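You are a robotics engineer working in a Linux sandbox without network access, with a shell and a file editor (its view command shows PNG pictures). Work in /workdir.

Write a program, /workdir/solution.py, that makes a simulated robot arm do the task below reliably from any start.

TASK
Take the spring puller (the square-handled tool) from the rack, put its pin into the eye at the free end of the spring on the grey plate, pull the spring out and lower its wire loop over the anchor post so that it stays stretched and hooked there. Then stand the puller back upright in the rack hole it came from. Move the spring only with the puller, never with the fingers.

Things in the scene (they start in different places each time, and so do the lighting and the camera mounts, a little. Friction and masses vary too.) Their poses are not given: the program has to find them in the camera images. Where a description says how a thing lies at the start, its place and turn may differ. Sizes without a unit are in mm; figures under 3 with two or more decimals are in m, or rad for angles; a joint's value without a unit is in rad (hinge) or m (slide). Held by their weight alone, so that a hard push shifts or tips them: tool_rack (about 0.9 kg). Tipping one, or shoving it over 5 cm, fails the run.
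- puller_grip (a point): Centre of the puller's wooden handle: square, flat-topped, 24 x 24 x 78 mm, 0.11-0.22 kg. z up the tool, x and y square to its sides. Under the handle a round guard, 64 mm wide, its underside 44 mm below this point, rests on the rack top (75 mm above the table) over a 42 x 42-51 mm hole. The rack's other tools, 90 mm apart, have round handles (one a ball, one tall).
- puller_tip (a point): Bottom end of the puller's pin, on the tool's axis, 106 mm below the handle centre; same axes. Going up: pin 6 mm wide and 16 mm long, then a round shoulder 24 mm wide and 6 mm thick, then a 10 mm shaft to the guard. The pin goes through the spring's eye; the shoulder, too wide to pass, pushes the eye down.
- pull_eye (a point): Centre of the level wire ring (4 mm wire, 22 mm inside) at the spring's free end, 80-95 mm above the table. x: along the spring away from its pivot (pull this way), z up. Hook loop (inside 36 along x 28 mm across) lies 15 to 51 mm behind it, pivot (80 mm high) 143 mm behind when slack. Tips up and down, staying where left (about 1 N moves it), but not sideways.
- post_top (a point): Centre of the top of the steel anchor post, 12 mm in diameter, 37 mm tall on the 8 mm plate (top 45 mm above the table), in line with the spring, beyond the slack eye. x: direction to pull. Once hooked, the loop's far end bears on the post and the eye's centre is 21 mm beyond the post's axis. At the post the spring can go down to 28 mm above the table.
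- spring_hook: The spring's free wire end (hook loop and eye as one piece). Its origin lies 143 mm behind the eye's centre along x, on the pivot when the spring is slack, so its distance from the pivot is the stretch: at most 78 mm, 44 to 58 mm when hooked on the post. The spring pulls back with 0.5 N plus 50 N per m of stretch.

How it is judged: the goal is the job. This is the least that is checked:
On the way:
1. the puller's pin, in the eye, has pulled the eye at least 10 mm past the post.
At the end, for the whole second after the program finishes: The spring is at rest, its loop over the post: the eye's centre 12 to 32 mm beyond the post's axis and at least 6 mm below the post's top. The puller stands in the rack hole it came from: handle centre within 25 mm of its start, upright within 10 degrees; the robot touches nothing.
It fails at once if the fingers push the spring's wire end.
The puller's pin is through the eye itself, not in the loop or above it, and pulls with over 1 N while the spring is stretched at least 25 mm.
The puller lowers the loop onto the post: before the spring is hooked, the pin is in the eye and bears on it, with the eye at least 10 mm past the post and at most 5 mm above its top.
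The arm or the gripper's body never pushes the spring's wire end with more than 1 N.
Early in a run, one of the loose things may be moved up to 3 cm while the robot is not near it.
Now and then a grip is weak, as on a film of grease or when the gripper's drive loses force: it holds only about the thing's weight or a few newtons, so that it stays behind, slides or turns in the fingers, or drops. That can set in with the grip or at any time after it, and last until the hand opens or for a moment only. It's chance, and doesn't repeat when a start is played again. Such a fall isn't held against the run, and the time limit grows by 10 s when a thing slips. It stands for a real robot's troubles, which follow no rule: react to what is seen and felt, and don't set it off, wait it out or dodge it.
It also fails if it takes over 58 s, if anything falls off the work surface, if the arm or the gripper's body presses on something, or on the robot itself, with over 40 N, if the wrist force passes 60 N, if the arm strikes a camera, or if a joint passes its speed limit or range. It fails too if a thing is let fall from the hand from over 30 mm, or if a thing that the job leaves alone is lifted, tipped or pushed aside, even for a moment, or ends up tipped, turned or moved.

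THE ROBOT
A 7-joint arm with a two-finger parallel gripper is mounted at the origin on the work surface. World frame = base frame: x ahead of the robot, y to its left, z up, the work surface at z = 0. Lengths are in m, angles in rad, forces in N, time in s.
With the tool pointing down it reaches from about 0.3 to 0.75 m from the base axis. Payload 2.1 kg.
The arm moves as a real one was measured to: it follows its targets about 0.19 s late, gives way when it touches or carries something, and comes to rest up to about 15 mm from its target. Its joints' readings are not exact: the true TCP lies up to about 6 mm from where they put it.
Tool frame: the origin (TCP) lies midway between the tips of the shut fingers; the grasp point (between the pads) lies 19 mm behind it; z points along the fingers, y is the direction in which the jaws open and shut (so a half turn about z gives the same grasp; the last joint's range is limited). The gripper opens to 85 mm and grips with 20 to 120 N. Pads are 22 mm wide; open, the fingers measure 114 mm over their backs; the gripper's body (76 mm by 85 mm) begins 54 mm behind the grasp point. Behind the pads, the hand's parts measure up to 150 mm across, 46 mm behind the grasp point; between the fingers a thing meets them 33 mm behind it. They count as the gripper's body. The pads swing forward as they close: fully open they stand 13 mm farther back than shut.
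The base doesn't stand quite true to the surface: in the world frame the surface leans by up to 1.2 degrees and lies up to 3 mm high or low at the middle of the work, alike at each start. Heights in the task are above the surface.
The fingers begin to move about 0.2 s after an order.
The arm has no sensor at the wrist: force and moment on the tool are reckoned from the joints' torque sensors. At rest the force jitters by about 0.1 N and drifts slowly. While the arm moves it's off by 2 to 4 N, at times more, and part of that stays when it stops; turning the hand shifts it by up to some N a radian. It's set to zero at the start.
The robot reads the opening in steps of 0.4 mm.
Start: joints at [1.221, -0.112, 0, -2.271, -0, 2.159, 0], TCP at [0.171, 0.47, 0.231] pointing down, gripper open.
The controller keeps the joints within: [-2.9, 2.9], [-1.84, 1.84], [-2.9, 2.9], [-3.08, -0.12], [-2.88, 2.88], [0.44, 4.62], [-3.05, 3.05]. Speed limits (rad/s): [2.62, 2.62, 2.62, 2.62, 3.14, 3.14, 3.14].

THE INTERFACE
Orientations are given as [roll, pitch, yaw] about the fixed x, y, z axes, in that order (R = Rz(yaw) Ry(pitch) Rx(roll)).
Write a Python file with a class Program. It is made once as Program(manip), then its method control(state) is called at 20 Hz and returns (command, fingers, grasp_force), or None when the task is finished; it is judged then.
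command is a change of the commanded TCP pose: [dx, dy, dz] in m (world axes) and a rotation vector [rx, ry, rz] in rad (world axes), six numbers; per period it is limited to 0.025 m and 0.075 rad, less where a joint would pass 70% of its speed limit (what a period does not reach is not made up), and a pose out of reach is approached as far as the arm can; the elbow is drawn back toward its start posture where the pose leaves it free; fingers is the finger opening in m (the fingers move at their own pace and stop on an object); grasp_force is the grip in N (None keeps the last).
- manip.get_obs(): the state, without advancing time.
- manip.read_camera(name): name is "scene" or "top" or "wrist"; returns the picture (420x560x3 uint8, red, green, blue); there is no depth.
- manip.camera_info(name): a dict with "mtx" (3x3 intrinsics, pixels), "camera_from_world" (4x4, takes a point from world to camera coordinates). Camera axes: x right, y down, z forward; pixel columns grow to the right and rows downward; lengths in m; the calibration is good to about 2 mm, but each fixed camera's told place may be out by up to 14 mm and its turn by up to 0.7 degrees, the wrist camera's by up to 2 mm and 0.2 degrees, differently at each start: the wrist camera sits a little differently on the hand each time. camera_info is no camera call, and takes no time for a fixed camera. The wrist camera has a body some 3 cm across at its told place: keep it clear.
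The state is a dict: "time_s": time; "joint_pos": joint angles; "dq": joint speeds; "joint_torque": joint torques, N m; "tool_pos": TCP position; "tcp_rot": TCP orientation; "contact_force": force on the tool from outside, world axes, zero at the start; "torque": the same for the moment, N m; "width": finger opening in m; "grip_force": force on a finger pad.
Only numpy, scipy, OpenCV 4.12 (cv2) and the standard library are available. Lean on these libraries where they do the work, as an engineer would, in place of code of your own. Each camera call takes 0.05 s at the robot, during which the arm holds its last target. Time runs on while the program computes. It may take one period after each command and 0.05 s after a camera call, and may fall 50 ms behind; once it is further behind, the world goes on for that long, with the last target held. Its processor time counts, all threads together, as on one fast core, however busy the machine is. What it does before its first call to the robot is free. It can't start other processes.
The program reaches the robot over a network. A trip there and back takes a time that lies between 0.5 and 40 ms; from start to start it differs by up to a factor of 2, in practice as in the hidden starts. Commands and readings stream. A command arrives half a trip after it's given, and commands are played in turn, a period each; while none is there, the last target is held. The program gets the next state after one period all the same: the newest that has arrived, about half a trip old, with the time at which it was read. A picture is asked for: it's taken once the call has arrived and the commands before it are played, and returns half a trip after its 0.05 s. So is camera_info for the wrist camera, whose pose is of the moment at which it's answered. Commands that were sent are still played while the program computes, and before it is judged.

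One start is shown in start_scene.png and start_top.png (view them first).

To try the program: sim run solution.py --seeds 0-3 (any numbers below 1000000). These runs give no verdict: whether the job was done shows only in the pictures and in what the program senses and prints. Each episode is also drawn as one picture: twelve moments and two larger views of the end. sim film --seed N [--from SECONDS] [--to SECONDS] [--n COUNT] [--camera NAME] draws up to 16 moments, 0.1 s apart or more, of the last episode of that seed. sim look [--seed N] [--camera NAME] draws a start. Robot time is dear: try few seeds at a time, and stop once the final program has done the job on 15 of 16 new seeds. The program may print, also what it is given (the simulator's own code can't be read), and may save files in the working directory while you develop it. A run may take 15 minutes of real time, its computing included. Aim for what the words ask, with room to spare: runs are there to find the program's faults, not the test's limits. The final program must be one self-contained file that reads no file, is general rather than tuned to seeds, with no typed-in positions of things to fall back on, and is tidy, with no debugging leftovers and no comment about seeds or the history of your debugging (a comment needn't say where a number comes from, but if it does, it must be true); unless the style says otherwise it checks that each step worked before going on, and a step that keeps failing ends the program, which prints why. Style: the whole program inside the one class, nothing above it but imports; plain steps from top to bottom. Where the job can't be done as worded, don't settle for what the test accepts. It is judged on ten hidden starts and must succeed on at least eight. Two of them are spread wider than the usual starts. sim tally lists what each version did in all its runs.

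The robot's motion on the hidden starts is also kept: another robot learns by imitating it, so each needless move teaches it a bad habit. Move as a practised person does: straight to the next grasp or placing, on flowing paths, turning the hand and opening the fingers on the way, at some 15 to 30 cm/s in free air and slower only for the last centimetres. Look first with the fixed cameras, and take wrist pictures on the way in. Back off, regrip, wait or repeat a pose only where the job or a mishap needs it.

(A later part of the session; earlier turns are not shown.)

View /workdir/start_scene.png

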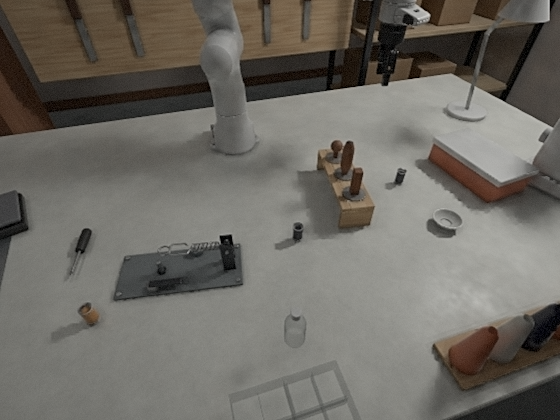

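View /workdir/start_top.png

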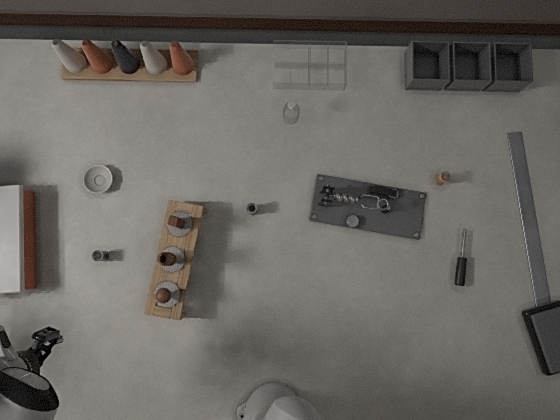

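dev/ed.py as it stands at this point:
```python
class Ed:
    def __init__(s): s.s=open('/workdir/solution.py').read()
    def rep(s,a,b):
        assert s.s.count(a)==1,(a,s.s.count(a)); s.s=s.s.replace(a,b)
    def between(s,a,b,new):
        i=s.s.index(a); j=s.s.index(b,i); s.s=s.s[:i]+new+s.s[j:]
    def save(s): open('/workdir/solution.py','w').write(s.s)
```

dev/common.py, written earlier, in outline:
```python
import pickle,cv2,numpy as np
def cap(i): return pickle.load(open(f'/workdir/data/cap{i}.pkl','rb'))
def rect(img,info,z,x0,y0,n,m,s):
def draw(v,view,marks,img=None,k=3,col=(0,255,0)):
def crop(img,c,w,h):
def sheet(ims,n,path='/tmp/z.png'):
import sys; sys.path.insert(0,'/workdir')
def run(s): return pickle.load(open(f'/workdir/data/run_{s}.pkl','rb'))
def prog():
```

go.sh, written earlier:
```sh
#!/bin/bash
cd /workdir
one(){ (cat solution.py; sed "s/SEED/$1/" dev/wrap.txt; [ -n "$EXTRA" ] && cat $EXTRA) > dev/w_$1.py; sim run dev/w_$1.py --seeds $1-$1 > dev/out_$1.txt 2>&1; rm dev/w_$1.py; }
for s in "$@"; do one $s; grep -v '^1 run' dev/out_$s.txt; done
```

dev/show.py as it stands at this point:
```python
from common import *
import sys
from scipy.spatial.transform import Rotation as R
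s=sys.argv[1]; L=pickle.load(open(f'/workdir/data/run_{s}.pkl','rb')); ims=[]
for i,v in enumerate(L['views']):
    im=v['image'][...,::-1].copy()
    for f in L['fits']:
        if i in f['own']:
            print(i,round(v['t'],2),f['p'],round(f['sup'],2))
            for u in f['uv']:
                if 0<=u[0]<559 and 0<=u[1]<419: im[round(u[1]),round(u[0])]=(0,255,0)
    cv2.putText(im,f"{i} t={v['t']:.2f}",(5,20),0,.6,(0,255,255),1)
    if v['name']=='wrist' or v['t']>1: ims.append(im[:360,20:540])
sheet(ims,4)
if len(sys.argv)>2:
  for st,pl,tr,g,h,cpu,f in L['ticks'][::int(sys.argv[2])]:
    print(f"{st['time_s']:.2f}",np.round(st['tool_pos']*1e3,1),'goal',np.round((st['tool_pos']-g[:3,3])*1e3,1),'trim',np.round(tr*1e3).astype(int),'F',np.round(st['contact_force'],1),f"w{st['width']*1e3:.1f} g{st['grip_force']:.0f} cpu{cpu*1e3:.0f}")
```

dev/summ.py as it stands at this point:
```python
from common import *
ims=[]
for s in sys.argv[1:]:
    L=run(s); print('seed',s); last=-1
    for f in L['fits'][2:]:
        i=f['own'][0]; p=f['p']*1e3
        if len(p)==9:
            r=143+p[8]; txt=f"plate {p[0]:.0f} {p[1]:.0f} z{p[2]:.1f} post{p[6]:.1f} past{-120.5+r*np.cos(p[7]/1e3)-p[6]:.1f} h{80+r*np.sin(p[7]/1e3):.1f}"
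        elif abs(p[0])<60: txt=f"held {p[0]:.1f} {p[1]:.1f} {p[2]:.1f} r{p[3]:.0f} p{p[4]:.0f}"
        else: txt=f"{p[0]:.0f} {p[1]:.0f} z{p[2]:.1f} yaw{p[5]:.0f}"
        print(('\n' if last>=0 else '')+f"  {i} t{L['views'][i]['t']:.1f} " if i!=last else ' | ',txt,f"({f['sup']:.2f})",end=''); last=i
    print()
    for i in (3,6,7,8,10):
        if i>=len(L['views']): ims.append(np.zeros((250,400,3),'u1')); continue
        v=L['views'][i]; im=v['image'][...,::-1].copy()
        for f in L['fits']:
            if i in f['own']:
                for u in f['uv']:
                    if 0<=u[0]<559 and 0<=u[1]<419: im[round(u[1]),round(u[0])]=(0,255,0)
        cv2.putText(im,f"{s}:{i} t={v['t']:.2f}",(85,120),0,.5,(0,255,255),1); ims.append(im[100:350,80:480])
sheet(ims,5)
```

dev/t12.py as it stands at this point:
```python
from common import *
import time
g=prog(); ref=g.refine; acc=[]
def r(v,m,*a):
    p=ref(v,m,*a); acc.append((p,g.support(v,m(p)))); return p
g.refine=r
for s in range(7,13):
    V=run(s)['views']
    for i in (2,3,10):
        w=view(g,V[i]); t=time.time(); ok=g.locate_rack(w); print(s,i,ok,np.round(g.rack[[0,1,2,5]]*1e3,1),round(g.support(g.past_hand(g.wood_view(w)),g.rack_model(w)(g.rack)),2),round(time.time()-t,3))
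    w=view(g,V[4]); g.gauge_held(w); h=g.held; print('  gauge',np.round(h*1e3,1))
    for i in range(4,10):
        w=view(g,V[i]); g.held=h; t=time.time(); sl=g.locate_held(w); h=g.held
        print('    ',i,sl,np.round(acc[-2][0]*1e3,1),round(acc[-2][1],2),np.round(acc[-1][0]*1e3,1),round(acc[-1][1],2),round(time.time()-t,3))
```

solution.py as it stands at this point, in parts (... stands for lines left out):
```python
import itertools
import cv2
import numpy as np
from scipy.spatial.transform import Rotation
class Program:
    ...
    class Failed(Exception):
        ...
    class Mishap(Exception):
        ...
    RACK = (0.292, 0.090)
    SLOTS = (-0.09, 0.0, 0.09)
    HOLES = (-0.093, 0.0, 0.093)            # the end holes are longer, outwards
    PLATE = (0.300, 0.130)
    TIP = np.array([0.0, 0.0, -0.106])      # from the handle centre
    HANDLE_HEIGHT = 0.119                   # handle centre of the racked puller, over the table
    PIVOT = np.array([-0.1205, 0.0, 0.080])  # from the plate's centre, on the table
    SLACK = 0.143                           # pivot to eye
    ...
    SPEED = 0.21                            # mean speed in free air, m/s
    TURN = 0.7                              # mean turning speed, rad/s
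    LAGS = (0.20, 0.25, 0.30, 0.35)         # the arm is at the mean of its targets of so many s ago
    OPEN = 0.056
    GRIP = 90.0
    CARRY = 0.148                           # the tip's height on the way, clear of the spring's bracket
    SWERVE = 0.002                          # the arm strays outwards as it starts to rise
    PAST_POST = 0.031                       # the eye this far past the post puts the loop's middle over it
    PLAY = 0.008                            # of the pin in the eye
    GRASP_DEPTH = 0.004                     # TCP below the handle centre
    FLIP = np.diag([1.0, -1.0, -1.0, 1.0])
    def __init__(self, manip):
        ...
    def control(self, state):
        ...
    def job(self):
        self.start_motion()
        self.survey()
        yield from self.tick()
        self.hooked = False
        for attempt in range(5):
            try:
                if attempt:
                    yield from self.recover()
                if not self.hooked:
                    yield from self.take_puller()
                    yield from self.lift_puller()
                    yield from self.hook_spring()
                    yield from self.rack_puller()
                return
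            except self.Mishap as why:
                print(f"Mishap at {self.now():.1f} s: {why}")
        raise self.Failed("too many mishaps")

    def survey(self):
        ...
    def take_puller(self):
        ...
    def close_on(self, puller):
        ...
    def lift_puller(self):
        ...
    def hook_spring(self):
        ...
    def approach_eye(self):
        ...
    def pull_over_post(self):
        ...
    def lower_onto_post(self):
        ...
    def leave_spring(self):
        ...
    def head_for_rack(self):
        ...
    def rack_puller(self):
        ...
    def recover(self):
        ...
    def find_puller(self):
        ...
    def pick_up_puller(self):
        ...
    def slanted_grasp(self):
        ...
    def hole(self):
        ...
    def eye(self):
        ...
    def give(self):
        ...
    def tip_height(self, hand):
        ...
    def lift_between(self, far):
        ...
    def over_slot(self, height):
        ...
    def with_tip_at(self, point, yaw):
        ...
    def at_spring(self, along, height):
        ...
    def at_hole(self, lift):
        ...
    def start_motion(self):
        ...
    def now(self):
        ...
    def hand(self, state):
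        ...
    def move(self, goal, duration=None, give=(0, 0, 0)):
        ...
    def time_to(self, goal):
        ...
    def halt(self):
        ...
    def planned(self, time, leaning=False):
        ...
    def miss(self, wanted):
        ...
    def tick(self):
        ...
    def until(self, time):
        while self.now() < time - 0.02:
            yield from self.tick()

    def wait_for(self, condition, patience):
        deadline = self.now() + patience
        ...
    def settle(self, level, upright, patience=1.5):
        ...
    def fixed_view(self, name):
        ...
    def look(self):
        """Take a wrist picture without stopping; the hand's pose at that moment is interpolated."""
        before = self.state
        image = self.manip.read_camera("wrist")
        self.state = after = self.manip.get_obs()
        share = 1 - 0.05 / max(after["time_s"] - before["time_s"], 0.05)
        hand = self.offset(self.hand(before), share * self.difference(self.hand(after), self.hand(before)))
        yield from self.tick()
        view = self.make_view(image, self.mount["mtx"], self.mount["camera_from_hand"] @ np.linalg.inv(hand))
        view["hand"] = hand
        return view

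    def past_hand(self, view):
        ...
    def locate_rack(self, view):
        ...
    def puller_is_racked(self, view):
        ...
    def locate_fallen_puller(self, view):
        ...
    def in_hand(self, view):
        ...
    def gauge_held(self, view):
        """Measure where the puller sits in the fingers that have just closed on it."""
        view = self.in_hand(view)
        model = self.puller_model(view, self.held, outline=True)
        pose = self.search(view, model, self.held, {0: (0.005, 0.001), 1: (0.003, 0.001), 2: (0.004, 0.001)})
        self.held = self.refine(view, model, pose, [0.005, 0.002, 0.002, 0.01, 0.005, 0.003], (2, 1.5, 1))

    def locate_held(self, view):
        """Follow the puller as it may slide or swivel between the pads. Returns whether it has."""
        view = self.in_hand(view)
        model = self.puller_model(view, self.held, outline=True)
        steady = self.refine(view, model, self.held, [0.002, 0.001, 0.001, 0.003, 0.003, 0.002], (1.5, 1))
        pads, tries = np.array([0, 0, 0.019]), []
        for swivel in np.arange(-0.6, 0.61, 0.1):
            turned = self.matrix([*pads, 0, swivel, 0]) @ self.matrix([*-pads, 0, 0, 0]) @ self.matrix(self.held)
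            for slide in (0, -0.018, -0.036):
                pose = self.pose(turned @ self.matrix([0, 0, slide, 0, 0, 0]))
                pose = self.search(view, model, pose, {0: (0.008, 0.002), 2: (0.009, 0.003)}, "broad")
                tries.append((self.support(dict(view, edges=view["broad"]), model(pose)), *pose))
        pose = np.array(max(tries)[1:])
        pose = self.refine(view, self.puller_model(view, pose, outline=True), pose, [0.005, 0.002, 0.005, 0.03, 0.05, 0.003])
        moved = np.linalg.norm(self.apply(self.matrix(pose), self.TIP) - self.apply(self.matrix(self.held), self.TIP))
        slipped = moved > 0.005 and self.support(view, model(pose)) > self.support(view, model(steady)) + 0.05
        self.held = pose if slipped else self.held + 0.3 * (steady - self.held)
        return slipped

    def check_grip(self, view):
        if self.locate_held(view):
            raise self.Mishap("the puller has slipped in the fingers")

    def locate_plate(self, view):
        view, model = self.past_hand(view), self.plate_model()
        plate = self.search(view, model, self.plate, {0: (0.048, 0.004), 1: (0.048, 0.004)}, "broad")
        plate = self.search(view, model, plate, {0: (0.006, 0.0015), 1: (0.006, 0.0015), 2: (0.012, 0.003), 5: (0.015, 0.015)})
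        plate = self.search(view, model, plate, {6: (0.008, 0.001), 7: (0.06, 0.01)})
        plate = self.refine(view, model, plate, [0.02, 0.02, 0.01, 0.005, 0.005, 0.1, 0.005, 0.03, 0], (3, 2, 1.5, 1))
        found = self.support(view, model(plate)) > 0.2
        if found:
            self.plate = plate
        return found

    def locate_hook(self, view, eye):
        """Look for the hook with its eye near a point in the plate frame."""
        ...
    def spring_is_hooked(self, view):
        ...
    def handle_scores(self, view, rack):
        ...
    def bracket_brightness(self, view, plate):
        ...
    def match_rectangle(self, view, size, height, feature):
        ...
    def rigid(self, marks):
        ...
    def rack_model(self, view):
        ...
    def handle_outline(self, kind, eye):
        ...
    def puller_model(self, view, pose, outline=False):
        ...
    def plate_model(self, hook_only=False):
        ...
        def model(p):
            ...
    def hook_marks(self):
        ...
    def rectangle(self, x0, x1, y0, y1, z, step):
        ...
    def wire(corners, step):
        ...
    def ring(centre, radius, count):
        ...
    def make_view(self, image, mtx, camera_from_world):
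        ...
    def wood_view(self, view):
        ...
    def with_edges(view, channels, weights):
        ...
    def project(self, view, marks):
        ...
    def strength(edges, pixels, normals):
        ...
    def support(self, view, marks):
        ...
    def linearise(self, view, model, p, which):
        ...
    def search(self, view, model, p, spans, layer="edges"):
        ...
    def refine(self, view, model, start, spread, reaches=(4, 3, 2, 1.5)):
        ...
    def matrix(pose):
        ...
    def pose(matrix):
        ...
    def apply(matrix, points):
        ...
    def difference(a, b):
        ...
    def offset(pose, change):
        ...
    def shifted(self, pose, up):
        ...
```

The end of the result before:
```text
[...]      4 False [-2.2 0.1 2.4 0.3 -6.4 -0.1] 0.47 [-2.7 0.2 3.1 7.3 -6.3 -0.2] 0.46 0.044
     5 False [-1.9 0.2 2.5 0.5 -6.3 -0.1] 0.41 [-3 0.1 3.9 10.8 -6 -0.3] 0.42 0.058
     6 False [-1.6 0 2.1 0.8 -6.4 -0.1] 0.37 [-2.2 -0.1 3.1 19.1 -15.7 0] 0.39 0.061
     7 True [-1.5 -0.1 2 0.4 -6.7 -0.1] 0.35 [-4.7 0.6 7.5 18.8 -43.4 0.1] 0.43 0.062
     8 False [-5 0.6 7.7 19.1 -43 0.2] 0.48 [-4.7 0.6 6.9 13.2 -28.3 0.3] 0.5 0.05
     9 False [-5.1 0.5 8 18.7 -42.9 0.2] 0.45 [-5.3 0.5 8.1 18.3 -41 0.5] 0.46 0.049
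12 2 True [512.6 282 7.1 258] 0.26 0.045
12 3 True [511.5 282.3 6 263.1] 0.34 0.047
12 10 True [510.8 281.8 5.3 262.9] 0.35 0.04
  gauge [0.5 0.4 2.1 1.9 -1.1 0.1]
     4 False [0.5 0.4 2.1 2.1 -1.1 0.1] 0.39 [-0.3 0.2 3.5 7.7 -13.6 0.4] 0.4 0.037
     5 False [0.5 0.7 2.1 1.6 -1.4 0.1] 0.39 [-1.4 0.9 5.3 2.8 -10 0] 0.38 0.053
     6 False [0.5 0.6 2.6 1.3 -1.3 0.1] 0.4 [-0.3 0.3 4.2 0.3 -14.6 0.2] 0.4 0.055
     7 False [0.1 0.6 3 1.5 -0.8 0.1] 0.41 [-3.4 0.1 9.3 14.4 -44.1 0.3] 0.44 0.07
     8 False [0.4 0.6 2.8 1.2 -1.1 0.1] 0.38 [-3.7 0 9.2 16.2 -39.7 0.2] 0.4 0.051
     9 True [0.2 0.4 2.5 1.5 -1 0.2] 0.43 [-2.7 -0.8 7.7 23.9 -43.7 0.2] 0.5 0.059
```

```bash
cd /workdir/dev; python3 - <<'E'
from ed import Ed
e=Ed()
e.between("    def locate_held","    def check_grip",'''    def locate_held(self, view):
        """Follow the puller as it may slide or swivel between the pads. Returns whether it has."""
        view = self.in_hand(view)
        pads, before = np.array([0, 0, 0.019]), self.matrix(self.held)
        marks = self.puller_model(view, self.held, outline=True)(self.held)
        guard = self.apply(before, self.wire([(0, 0, -0.040), (0, 0, -0.042)], 1))

        def slip(p):
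            swivel, slide, sideways, rock = p
            return self.matrix([*pads, rock, swivel, 0]) @ self.matrix([*(slide * before[:3, 2] + (sideways, 0, 0) - pads), 0, 0, 0])

        def model(p):
            return self.apply(slip(p), marks)

        def fit(swivels, slides):
            tries = [self.search(view, model, np.array([swivel, slide, 0, 0]), {0: (0.06, 0.01), 1: (0.009, 0.0015)})
                     for swivel, slide in itertools.product(swivels, slides)]
            p = max(tries, key=lambda p: self.support(view, model(p)))
            p = self.refine(view, model, p, [0.02, 0.003, 0.001, 0.01], (2, 1.5, 1))
            return p, self.support(view, model(p))

        p, support = fit([0], [0])
        if support < 0.32:
            p, support = fit(np.arange(-5, 6) * 0.12, (0, -0.018, -0.036))
        shown = np.linalg.norm(self.project(view, self.apply(slip(p), guard))[0] - self.project(view, guard)[0])
        slipped = shown > 3 and support > self.support(view, marks) + 0.05
        if slipped:
            self.held = self.pose(slip(p) @ before)
        return slipped

''')
e.rep('''        yield from self.tick()
        view = self.make_view(image, self.mount["mtx"], self.mount["camera_from_hand"] @ np.linalg.inv(hand))
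        view["hand"] = hand
        return view
''','''        view = self.make_view(image, self.mount["mtx"], self.mount["camera_from_hand"] @ np.linalg.inv(hand))
        yield from self.tick()
        return dict(view, hand=hand)
''')
e.save()
E
sed -i 's/print(.    .,i,sl.*/print("    ",i,sl,np.round(acc[-1][0]*1e3,1),round(acc[-1][1],2),round(time.time()-t,3))/; s/for i in (2,3,10):/for i in ():/' t12.py; sed -i 's/range(7,13)/range(1,13)/' t12.py; python3 t12.py | paste - - - - - - - | cut -c1-330
cat > tr.py <<'E'
from common import *
g=prog(); L=run(sys.argv[1]); a,b,k=float(sys.argv[2]),float(sys.argv[3]),int(sys.argv[4])
for st,pl,tr,go,h,cpu,f in L['ticks'][::k]:
    if a<=st['time_s']<=b:
        H=g.hand(st); pt=np.eye(4) if h is None else g.shifted(g.matrix(h),-.106)
        print(f"{st['time_s']:.2f}",np.round((H@pt)[:3,3]*1e3,1),'togoal',np.round(((H-go)@pt)[:3,3]*1e3,1),'rot',np.round(g.difference(H,go)[3:],2),'F',np.round(st['contact_force'],1),f"w{st['width']*1e3:.1f} g{st['grip_force']:.0f} cpu{cpu*1e3:.0f}", np.round(st['joint_pos'],1) if len(sys.argv)>5 else '')
E
python3 - <<'E'
s=open('summ.py').read()
s=s.replace("        elif abs(p[0])<60","        elif len(p)==4: txt=f'slip {p[0]:.0f} {p[1]:.1f}'\n        elif abs(p[0])<60").replace("(3,6,7,8,10)","(3,7,8,9,11)")
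open('summ.py','w').write(s)
E
./go.sh 9 | grep -v drawn; python3 summ.py 9; python3 tr.py 9 0 5.2 2
```

```text
  gauge [-2.1 -0.8 -0.5 -0.9 -1.1 -0.2]	     4 False [-37.2 -1.8 -0.1 4.9] 0.47 0.007	     5 False [-17.4 -1.1 -0.3 1.2] 0.5 0.007	     6 False [-29 -1.9 -0.1 -2.2] 0.48 0.008	     7 False [-28.4 -2.1 0 5.1] 0.46 0.007	     8 False [-34.8 -2.1 0 5.2] 0.5 0.007	     9 False [-18.8 -2.2 -0.1 -2.3] 0.43 0.007
  gauge [0.9 -0.9 2.2 3.6 0.1 -0]	     4 False [-0.9 0.2 0 1] 0.42 0.007	     5 False [7 1.3 0.2 2.3] 0.34 0.006	     6 False [-23 -5.4 -0.1 3.5] 0.35 0.006	     7 False [-16.3 -5.2 -0.1 2.2] 0.3 0.048	     8 False [-6.5 -5.6 0.1 2] 0.33 0.007	     9 False [-10.4 -5.4 -0 1.9] 0.31 0.048
  gauge [-0.3 -0.3 -0.4 -1.5 -0.4 -0.1]	     4 False [-28.4 -3.2 -0.1 -0.1] 0.44 0.007	     5 False [-18.1 -3 -0.3 3.4] 0.46 0.007	     6 False [-38.9 -2 -0.5 1.3] 0.41 0.007	     7 False [-15.2 -3 -0.4 -0.2] 0.44 0.007	     8 False [-32.8 -2.8 -0.4 0.8] 0.44 0.007	     9 False [-17.1 -2.5 -0.3 3.1] 0.44 0.008
  gauge [2.3 -0.4 5.3 5.8 1.5 -0]	     4 False [-23.9 -5.3 0.1 1.3] 0.39 0.008	     5 False [-41.2 -6.6 0.3 -1.8] 0.4 0.007	     6 False [-41.4 -5.8 0.1 3.9] 0.44 0.008	     7 False [-31.6 -5.8 0 -4] 0.4 0.008	     8 False [-47.4 -5.7 0 3.9] 0.4 0.007	     9 False [-30.7 -5.8 -0 3.3] 0.46 0.008
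  gauge [-0.6 0.9 0.3 5.2 0.3 0]	     4 False [-27.4 -3.4 -0.4 0.7] 0.44 0.008	     5 False [-15.2 -4.1 -0.2 -5.2] 0.44 0.008	     6 False [-24.7 -3.6 -0.4 -6.2] 0.44 0.007	     7 False [-12.7 -4 -0.3 -4.2] 0.41 0.006	     8 False [-23.2 -3.9 -0.3 -6.4] 0.42 0.006	     9 False [-28.3 -3.9 -0.3 -7] 0.44 0.007
  gauge [-2.4 0.1 3 4 -0.4 -0.2]	     4 False [-40.5 -3.4 -0.4 5.1] 0.48 0.006	     5 False [-26.5 -2.9 -0.6 4.7] 0.54 0.007	     6 False [-42.7 -2.9 -0.4 4.4] 0.48 0.007	     7 False [-44.2 -2.8 -0.5 5.5] 0.45 0.007	     8 False [-43.4 -3.1 -0.5 5.3] 0.47 0.006	     9 False [-39.1 -3 -0.5 4.4] 0.48 0.006
  gauge [-0.6 -0.4 5.9 -2.8 -5.7 -0.1]	     4 False [32.3 5.6 0.3 0.2] 0.47 0.007	     5 False [-18.9 0.6 -0.1 4.3] 0.44 0.008	     6 False [-16.3 0.6 -0.2 0.8] 0.44 0.006	     7 False [51.2 8.5 0.3 -2.6] 0.4 0.007	     8 False [-17.3 0.4 -0 4.3] 0.46 0.008	     9 False [-2.8 0.1 -0 -1.1] 0.46 0.008
  gauge [-2.5 -0.3 8 -5.6 -1.6 -0.1]	     4 False [-7.4 0.4 -0.1 -1.2] 0.45 0.006	     5 False [1.5 0.2 -0.2 0.9] 0.43 0.006	     6 False [6.5 -0.2 0.1 -0.5] 0.41 0.004	     7 False [1.4 0.2 -0.2 2.5] 0.41 0.007	     8 False [-24.1 0.9 -0.1 5.4] 0.43 0.007	     9 False [-7 0.2 -0 0.4] 0.45 0.004
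  gauge [0.8 0.7 1.5 -3 -10.4 -0.1]	     4 False [-0.1 -0 -0 -0.5] 0.38 0.005	     5 False [-14.7 -1 -0 -1.3] 0.38 0.005	     6 False [-18.7 -0.3 -0.3 0] 0.35 0.006	     7 False [-4 -0.5 -0.4 -0.1] 0.33 0.007	     8 False [-29.2 -0.3 -0.4 -0.9] 0.34 0.007	     9 False [-6.5 0.3 -0.1 -1.8] 0.4 0.007
  gauge [-0.6 -1.3 5.9 -0.7 -6.4 -0]	     4 False [29 5.8 -0.2 -2.2] 0.51 0.004	     5 False [18.4 5.9 -0.1 -0.1] 0.46 0.007	     6 False [12.8 5.4 -0 2.3] 0.43 0.007	     7 False [12.9 5.8 -0.2 0.9] 0.41 0.007	     8 False [-11.5 0.4 -0.1 3] 0.44 0.006	     9 False [30.7 5.6 -0.2 3.1] 0.52 0.006
  gauge [-2.2 0.1 2.4 0.3 -6.3 -0.1]	     4 False [-0.3 0.1 -0.1 0.5] 0.47 0.007	     5 False [2.7 0.3 0.1 2.5] 0.42 0.006	     6 False [-5.3 0.3 0.3 4.4] 0.39 0.005	     7 False [-2.6 -0.1 0.5 2.8] 0.38 0.004	     8 False [8.5 -0 0.3 2] 0.41 0.005	     9 False [-14.7 0.3 0.3 2.8] 0.44 0.004
  gauge [0.5 0.4 2.1 1.9 -1.1 0.1]	     4 False [7.6 1.6 -0 0.5] 0.42 0.006	     5 False [-6 0.7 -0.4 2.3] 0.38 0.007	     6 False [-7.6 1.3 -0.5 -1] 0.4 0.007	     7 False [48.5 9.3 -0.4 -2.2] 0.42 0.007	     8 False [47.4 9.2 -0.3 -1.5] 0.39 0.007	     9 False [48.2 8.6 0.1 -6.4] 0.44 0.007
seed 9: ran (16.57 s, 0.09 s of it while the program computed)
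  peaks (forces smoothed over 0.04 s; joint_speed as a share of its limit): {'wrist_N': 9.42, 'joint_speed': 0.19}
seed 9
  2 t1.9  554 244 z3.3 yaw551 (0.19)
  3 t2.4  552 244 z7.0 yaw550 (0.33) |  477 197 z126.0 yaw406 (0.46)
  4 t3.8  held 0.3 1.0 2.8 r0 p-10 (0.41)
  5 t4.7  slip -7 0.1 (0.38)
  6 t5.9  slip 45 8.7 (0.39) |  plate 506 -128 z6.6 post46.8 past-24.8 h92.0 (0.42)
  7 t6.6  slip -14 -0.6 (0.34) |  plate 505 -129 z2.6 post49.0 past-27.2 h94.6 (0.40)
  8 t8.6  slip 33 9.1 (0.39) |  plate 505 -129 z2.6 post49.0 past16.8 h73.3 (0.19)
  9 t11.3  slip -11 -0.7 (0.35) |  plate 505 -127 z3.2 post48.3 past16.1 h56.8 (0.40) |  plate 505 -127 z3.2 post48.3 past21.1 h32.9 (0.50)
  10 t12.1  slip 5 3.7 (0.36)
  11 t15.0  553 245 z4.0 yaw549 (0.31) |  472 194 z122.8 yaw567 (0.51)
0.00 [171.1 469.1 229.6] togoal [0 0 0] rot [0 0 0] F [0 0 0] w85.6 g0 cpu309 
0.34 [171.1 469.1 229.6] togoal [-316 263.8 5.6] rot [-0 0 0.67] F [-0 -0 0] w85.6 g0 cpu0 
0.44 [171.1 469.1 229.6] togoal [-316 263.7 5.6] rot [-0 0 0.67] F [-0.1 -0 0.1] w85.6 g0 cpu1 
0.54 [171.2 469.1 229.6] togoal [-316 263.7 5.6] rot [-0 0 0.67] F [-0.4 0 0.1] w82.0 g0 cpu0 
0.64 [172.7 468.1 229.2] togoal [-314.4 262.8 5.2] rot [-0 0 0.67] F [-1.2 0.4 -0.5] w68.5 g0 cpu1 
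0.74 [178.5 464.5 227.8] togoal [-308.6 259.2 3.8] rot [-0.01 0.01 0.66] F [-1.5 -0.3 -1] w56.4 g0 cpu0 
0.84 [189.5 457.4 225.8] togoal [-297.7 252.1 1.8] rot [-0.01 0.01 0.63] F [-2.1 0.9 -1] w56.1 g0 cpu1 
0.94 [204.6 446.6 224.4] togoal [-282.5 241.3 0.4] rot [-0.01 0.01 0.59] F [-0.8 -0 -0.1] w56.1 g0 cpu0 
1.04 [223 432.3 224.2] togoal [-264.1 227 0.2] rot [-0.01 0.02 0.55] F [0.2 0.1 -1.9] w56.1 g0 cpu0 
1.14 [243.5 415.3 224.9] togoal [-243.7 209.9 0.9] rot [-0.01 0.02 0.51] F [-0.6 0.1 -1.2] w56.1 g0 cpu0 
1.24 [265.1 396.3 225.9] togoal [-222.1 190.9 1.9] rot [-0.01 0.01 0.47] F [-2.7 0.8 -1] w56.1 g0 cpu0 
1.34 [287.3 376 226.7] togoal [-199.9 170.6 2.7] rot [-0.01 0.01 0.42] F [-1 0.8 -1.4] w56.1 g0 cpu0 
1.44 [309.8 355.1 227] togoal [-177.3 149.7 3] rot [-0.01 0.01 0.37] F [-2 -0.5 -1.6] w56.1 g0 cpu0 
1.54 [332.3 333.9 226.9] togoal [-154.8 128.6 2.9] rot [-0.01 0.01 0.32] F [-0.1 -0.7 -2.1] w56.1 g0 cpu1 
1.64 [353.4 312.3 226.6] togoal [-133.8 107 2.6] rot [-0 0.01 0.27] F [-1 -0.2 -3.4] w56.1 g0 cpu0 
1.74 [373.1 291.3 226.7] togoal [-114 85.9 2.7] rot [0 0.01 0.22] F [-2.1 -0.5 -3.3] w56.1 g0 cpu0 
1.84 [392.6 271.8 227.4] togoal [-94.6 66.4 3.4] rot [0.01 0.01 0.17] F [-1.5 -1.3 -1.7] w56.1 g0 cpu3 
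1.94 [412 254.3 228] togoal [-75.1 49 4] rot [0.01 0.01 0.13] F [-2.5 -1.1 -1.4] w56.1 g0 cpu36 
2.11 [441.5 230.7 227.6] togoal [-45.7 25.3 3.6] rot [0 0 0.08] F [-0.9 -2.2 -1.8] w56.1 g0 cpu1 
2.21 [455 220.8 226.5] togoal [-32.1 15.5 2.5] rot [-0.01 -0 0.05] F [-0.8 -1.1 -2] w56.1 g0 cpu3 
2.31 [468 211.9 225.5] togoal [-19.1 6.5 1.5] rot [-0.01 -0.01 0.03] F [-2.7 -0.3 -2.5] w56.1 g0 cpu0 
2.41 [477.7 205.8 224.4] togoal [-9.4 0.5 0.4] rot [-0.01 -0.01 0.01] F [-3 0.7 -1.4] w56.1 g0 cpu25 
2.58 [485.3 202.9 222.8] togoal [8.3 6.1 100.9] rot [-0.01 -0 0.14] F [-3.1 0.2 -2] w56.1 g0 cpu0 
2.67 [486.2 203.9 222.6] togoal [9.2 7.2 100.7] rot [-0.01 -0 0.14] F [-3 0 -1.7] w56.1 g0 cpu1 
2.77 [486.1 205.6 222.9] togoal [9.1 8.8 101] rot [-0.01 -0 0.14] F [-2.9 -0.1 -1.7] w56.1 g0 cpu0 
2.88 [485.8 205.8 222.4] togoal [8.8 9 100.5] rot [-0.01 -0 0.13] F [-2.1 0.5 -1.3] w56.1 g0 cpu0 
2.98 [485 203.8 218.2] togoal [8 7.1 96.2] rot [-0.01 -0 0.1] F [-1.7 0.3 0.4] w56.1 g0 cpu0 
3.08 [483.6 200.9 207] togoal [6.6 4.1 85] rot [-0.01 -0 0.07] F [-1.3 -0.8 0.5] w56.1 g0 cpu3 
3.17 [481.2 198.4 189.6] togoal [4.2 1.6 67.6] rot [-0.01 -0 0.04] F [0.3 0.1 -1] w56.1 g0 cpu0 
3.27 [478.6 197.1 169.1] togoal [1.6 0.4 47.2] rot [-0.01 0 0.03] F [-1.6 -0.9 -1.9] w56.1 g0 cpu0 
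3.38 [476.6 196.8 149.3] togoal [-0.4 0.1 27.4] rot [-0.01 0 0.02] F [-1.8 -2.2 -2.7] w56.1 g0 cpu1 
3.48 [475.7 196.8 133.2] togoal [-1.3 0 11.2] rot [-0.01 0.01 0.02] F [-0.6 -2.1 -2.9] w56.1 g0 cpu0 
3.58 [475.6 196.8 123.2] togoal [-1.4 0 1.2] rot [-0.01 0.01 0.02] F [0.5 -0.9 -1.9] w56.1 g0 cpu1 
3.67 [476 196.7 119.8] togoal [-1 -0.1 -2.2] rot [-0.01 0.01 0.02] F [-0.1 -0.7 -1.1] w45.1 g0 cpu3 
3.77 [476.7 196.6 119.8] togoal [-0.3 -0.2 -2.1] rot [-0.01 0.01 0.01] F [-0.3 -1.2 -1] w30.2 g0 cpu2 
3.94 [477.1 196.8 17.5] togoal [7.4 2.7 -3.5] rot [-0 -0 0.01] F [-0.2 -1.8 -3.1] w23.1 g87 cpu6 
4.04 [477.1 196.8 17.5] togoal [7.4 2.7 -138.5] rot [-0 -0 0.01] F [0.2 -1 -2.6] w23.1 g87 cpu0 
4.14 [476.9 197.2 17.4] togoal [7.2 3.1 -138.6] rot [-0 -0 0.01] F [0.4 -1.1 -3.6] w23.1 g87 cpu0 
4.24 [476.6 197.8 17.4] togoal [6.9 3.6 -138.6] rot [-0 -0 0.01] F [-0 -1.4 -3.2] w23.1 g87 cpu0 
4.34 [476.9 198.4 18.2] togoal [7.2 4.3 -137.8] rot [-0 -0 0.01] F [-0 -1.1 -3.7] w23.1 g87 cpu3 
4.44 [478 199.4 22.6] togoal [8.3 5.3 -133.4] rot [0 -0.01 0] F [-0.7 -0.3 -4.8] w23.1 g87 cpu0 
4.54 [476.3 200 32.4] togoal [6.6 5.9 -123.6] rot [0.01 -0.01 0] F [-0.6 -1.2 -4.1] w23.1 g87 cpu0 
4.64 [473.7 200.8 48.6] togoal [4 6.7 -107.4] rot [0.01 -0 0] F [-0.9 -2.4 -3.8] w23.1 g87 cpu0 
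4.74 [472 201.9 70.1] togoal [2.3 7.8 -85.9] rot [0.02 0 -0] F [-0.9 -2.6 -3.4] w23.1 g87 cpu18 
4.91 [471.9 202.2 108.1] togoal [-51.5 342.3 -40] rot [0.03 -0.01 0.21] F [-0.1 -0.2 -0.8] w23.1 g87 cpu3 
5.01 [470.8 201.2 125.8] togoal [-52.5 341.3 -22.2] rot [0.03 -0.01 0.21] F [-2.1 -1.3 -2.6] w23.1 g87 cpu1 
5.11 [470.5 199.8 141.4] togoal [-52.9 340 -6.6] rot [0.03 -0.01 0.21] F [-1.1 -0.3 -2.7] w23.1 g87 cpu2
```

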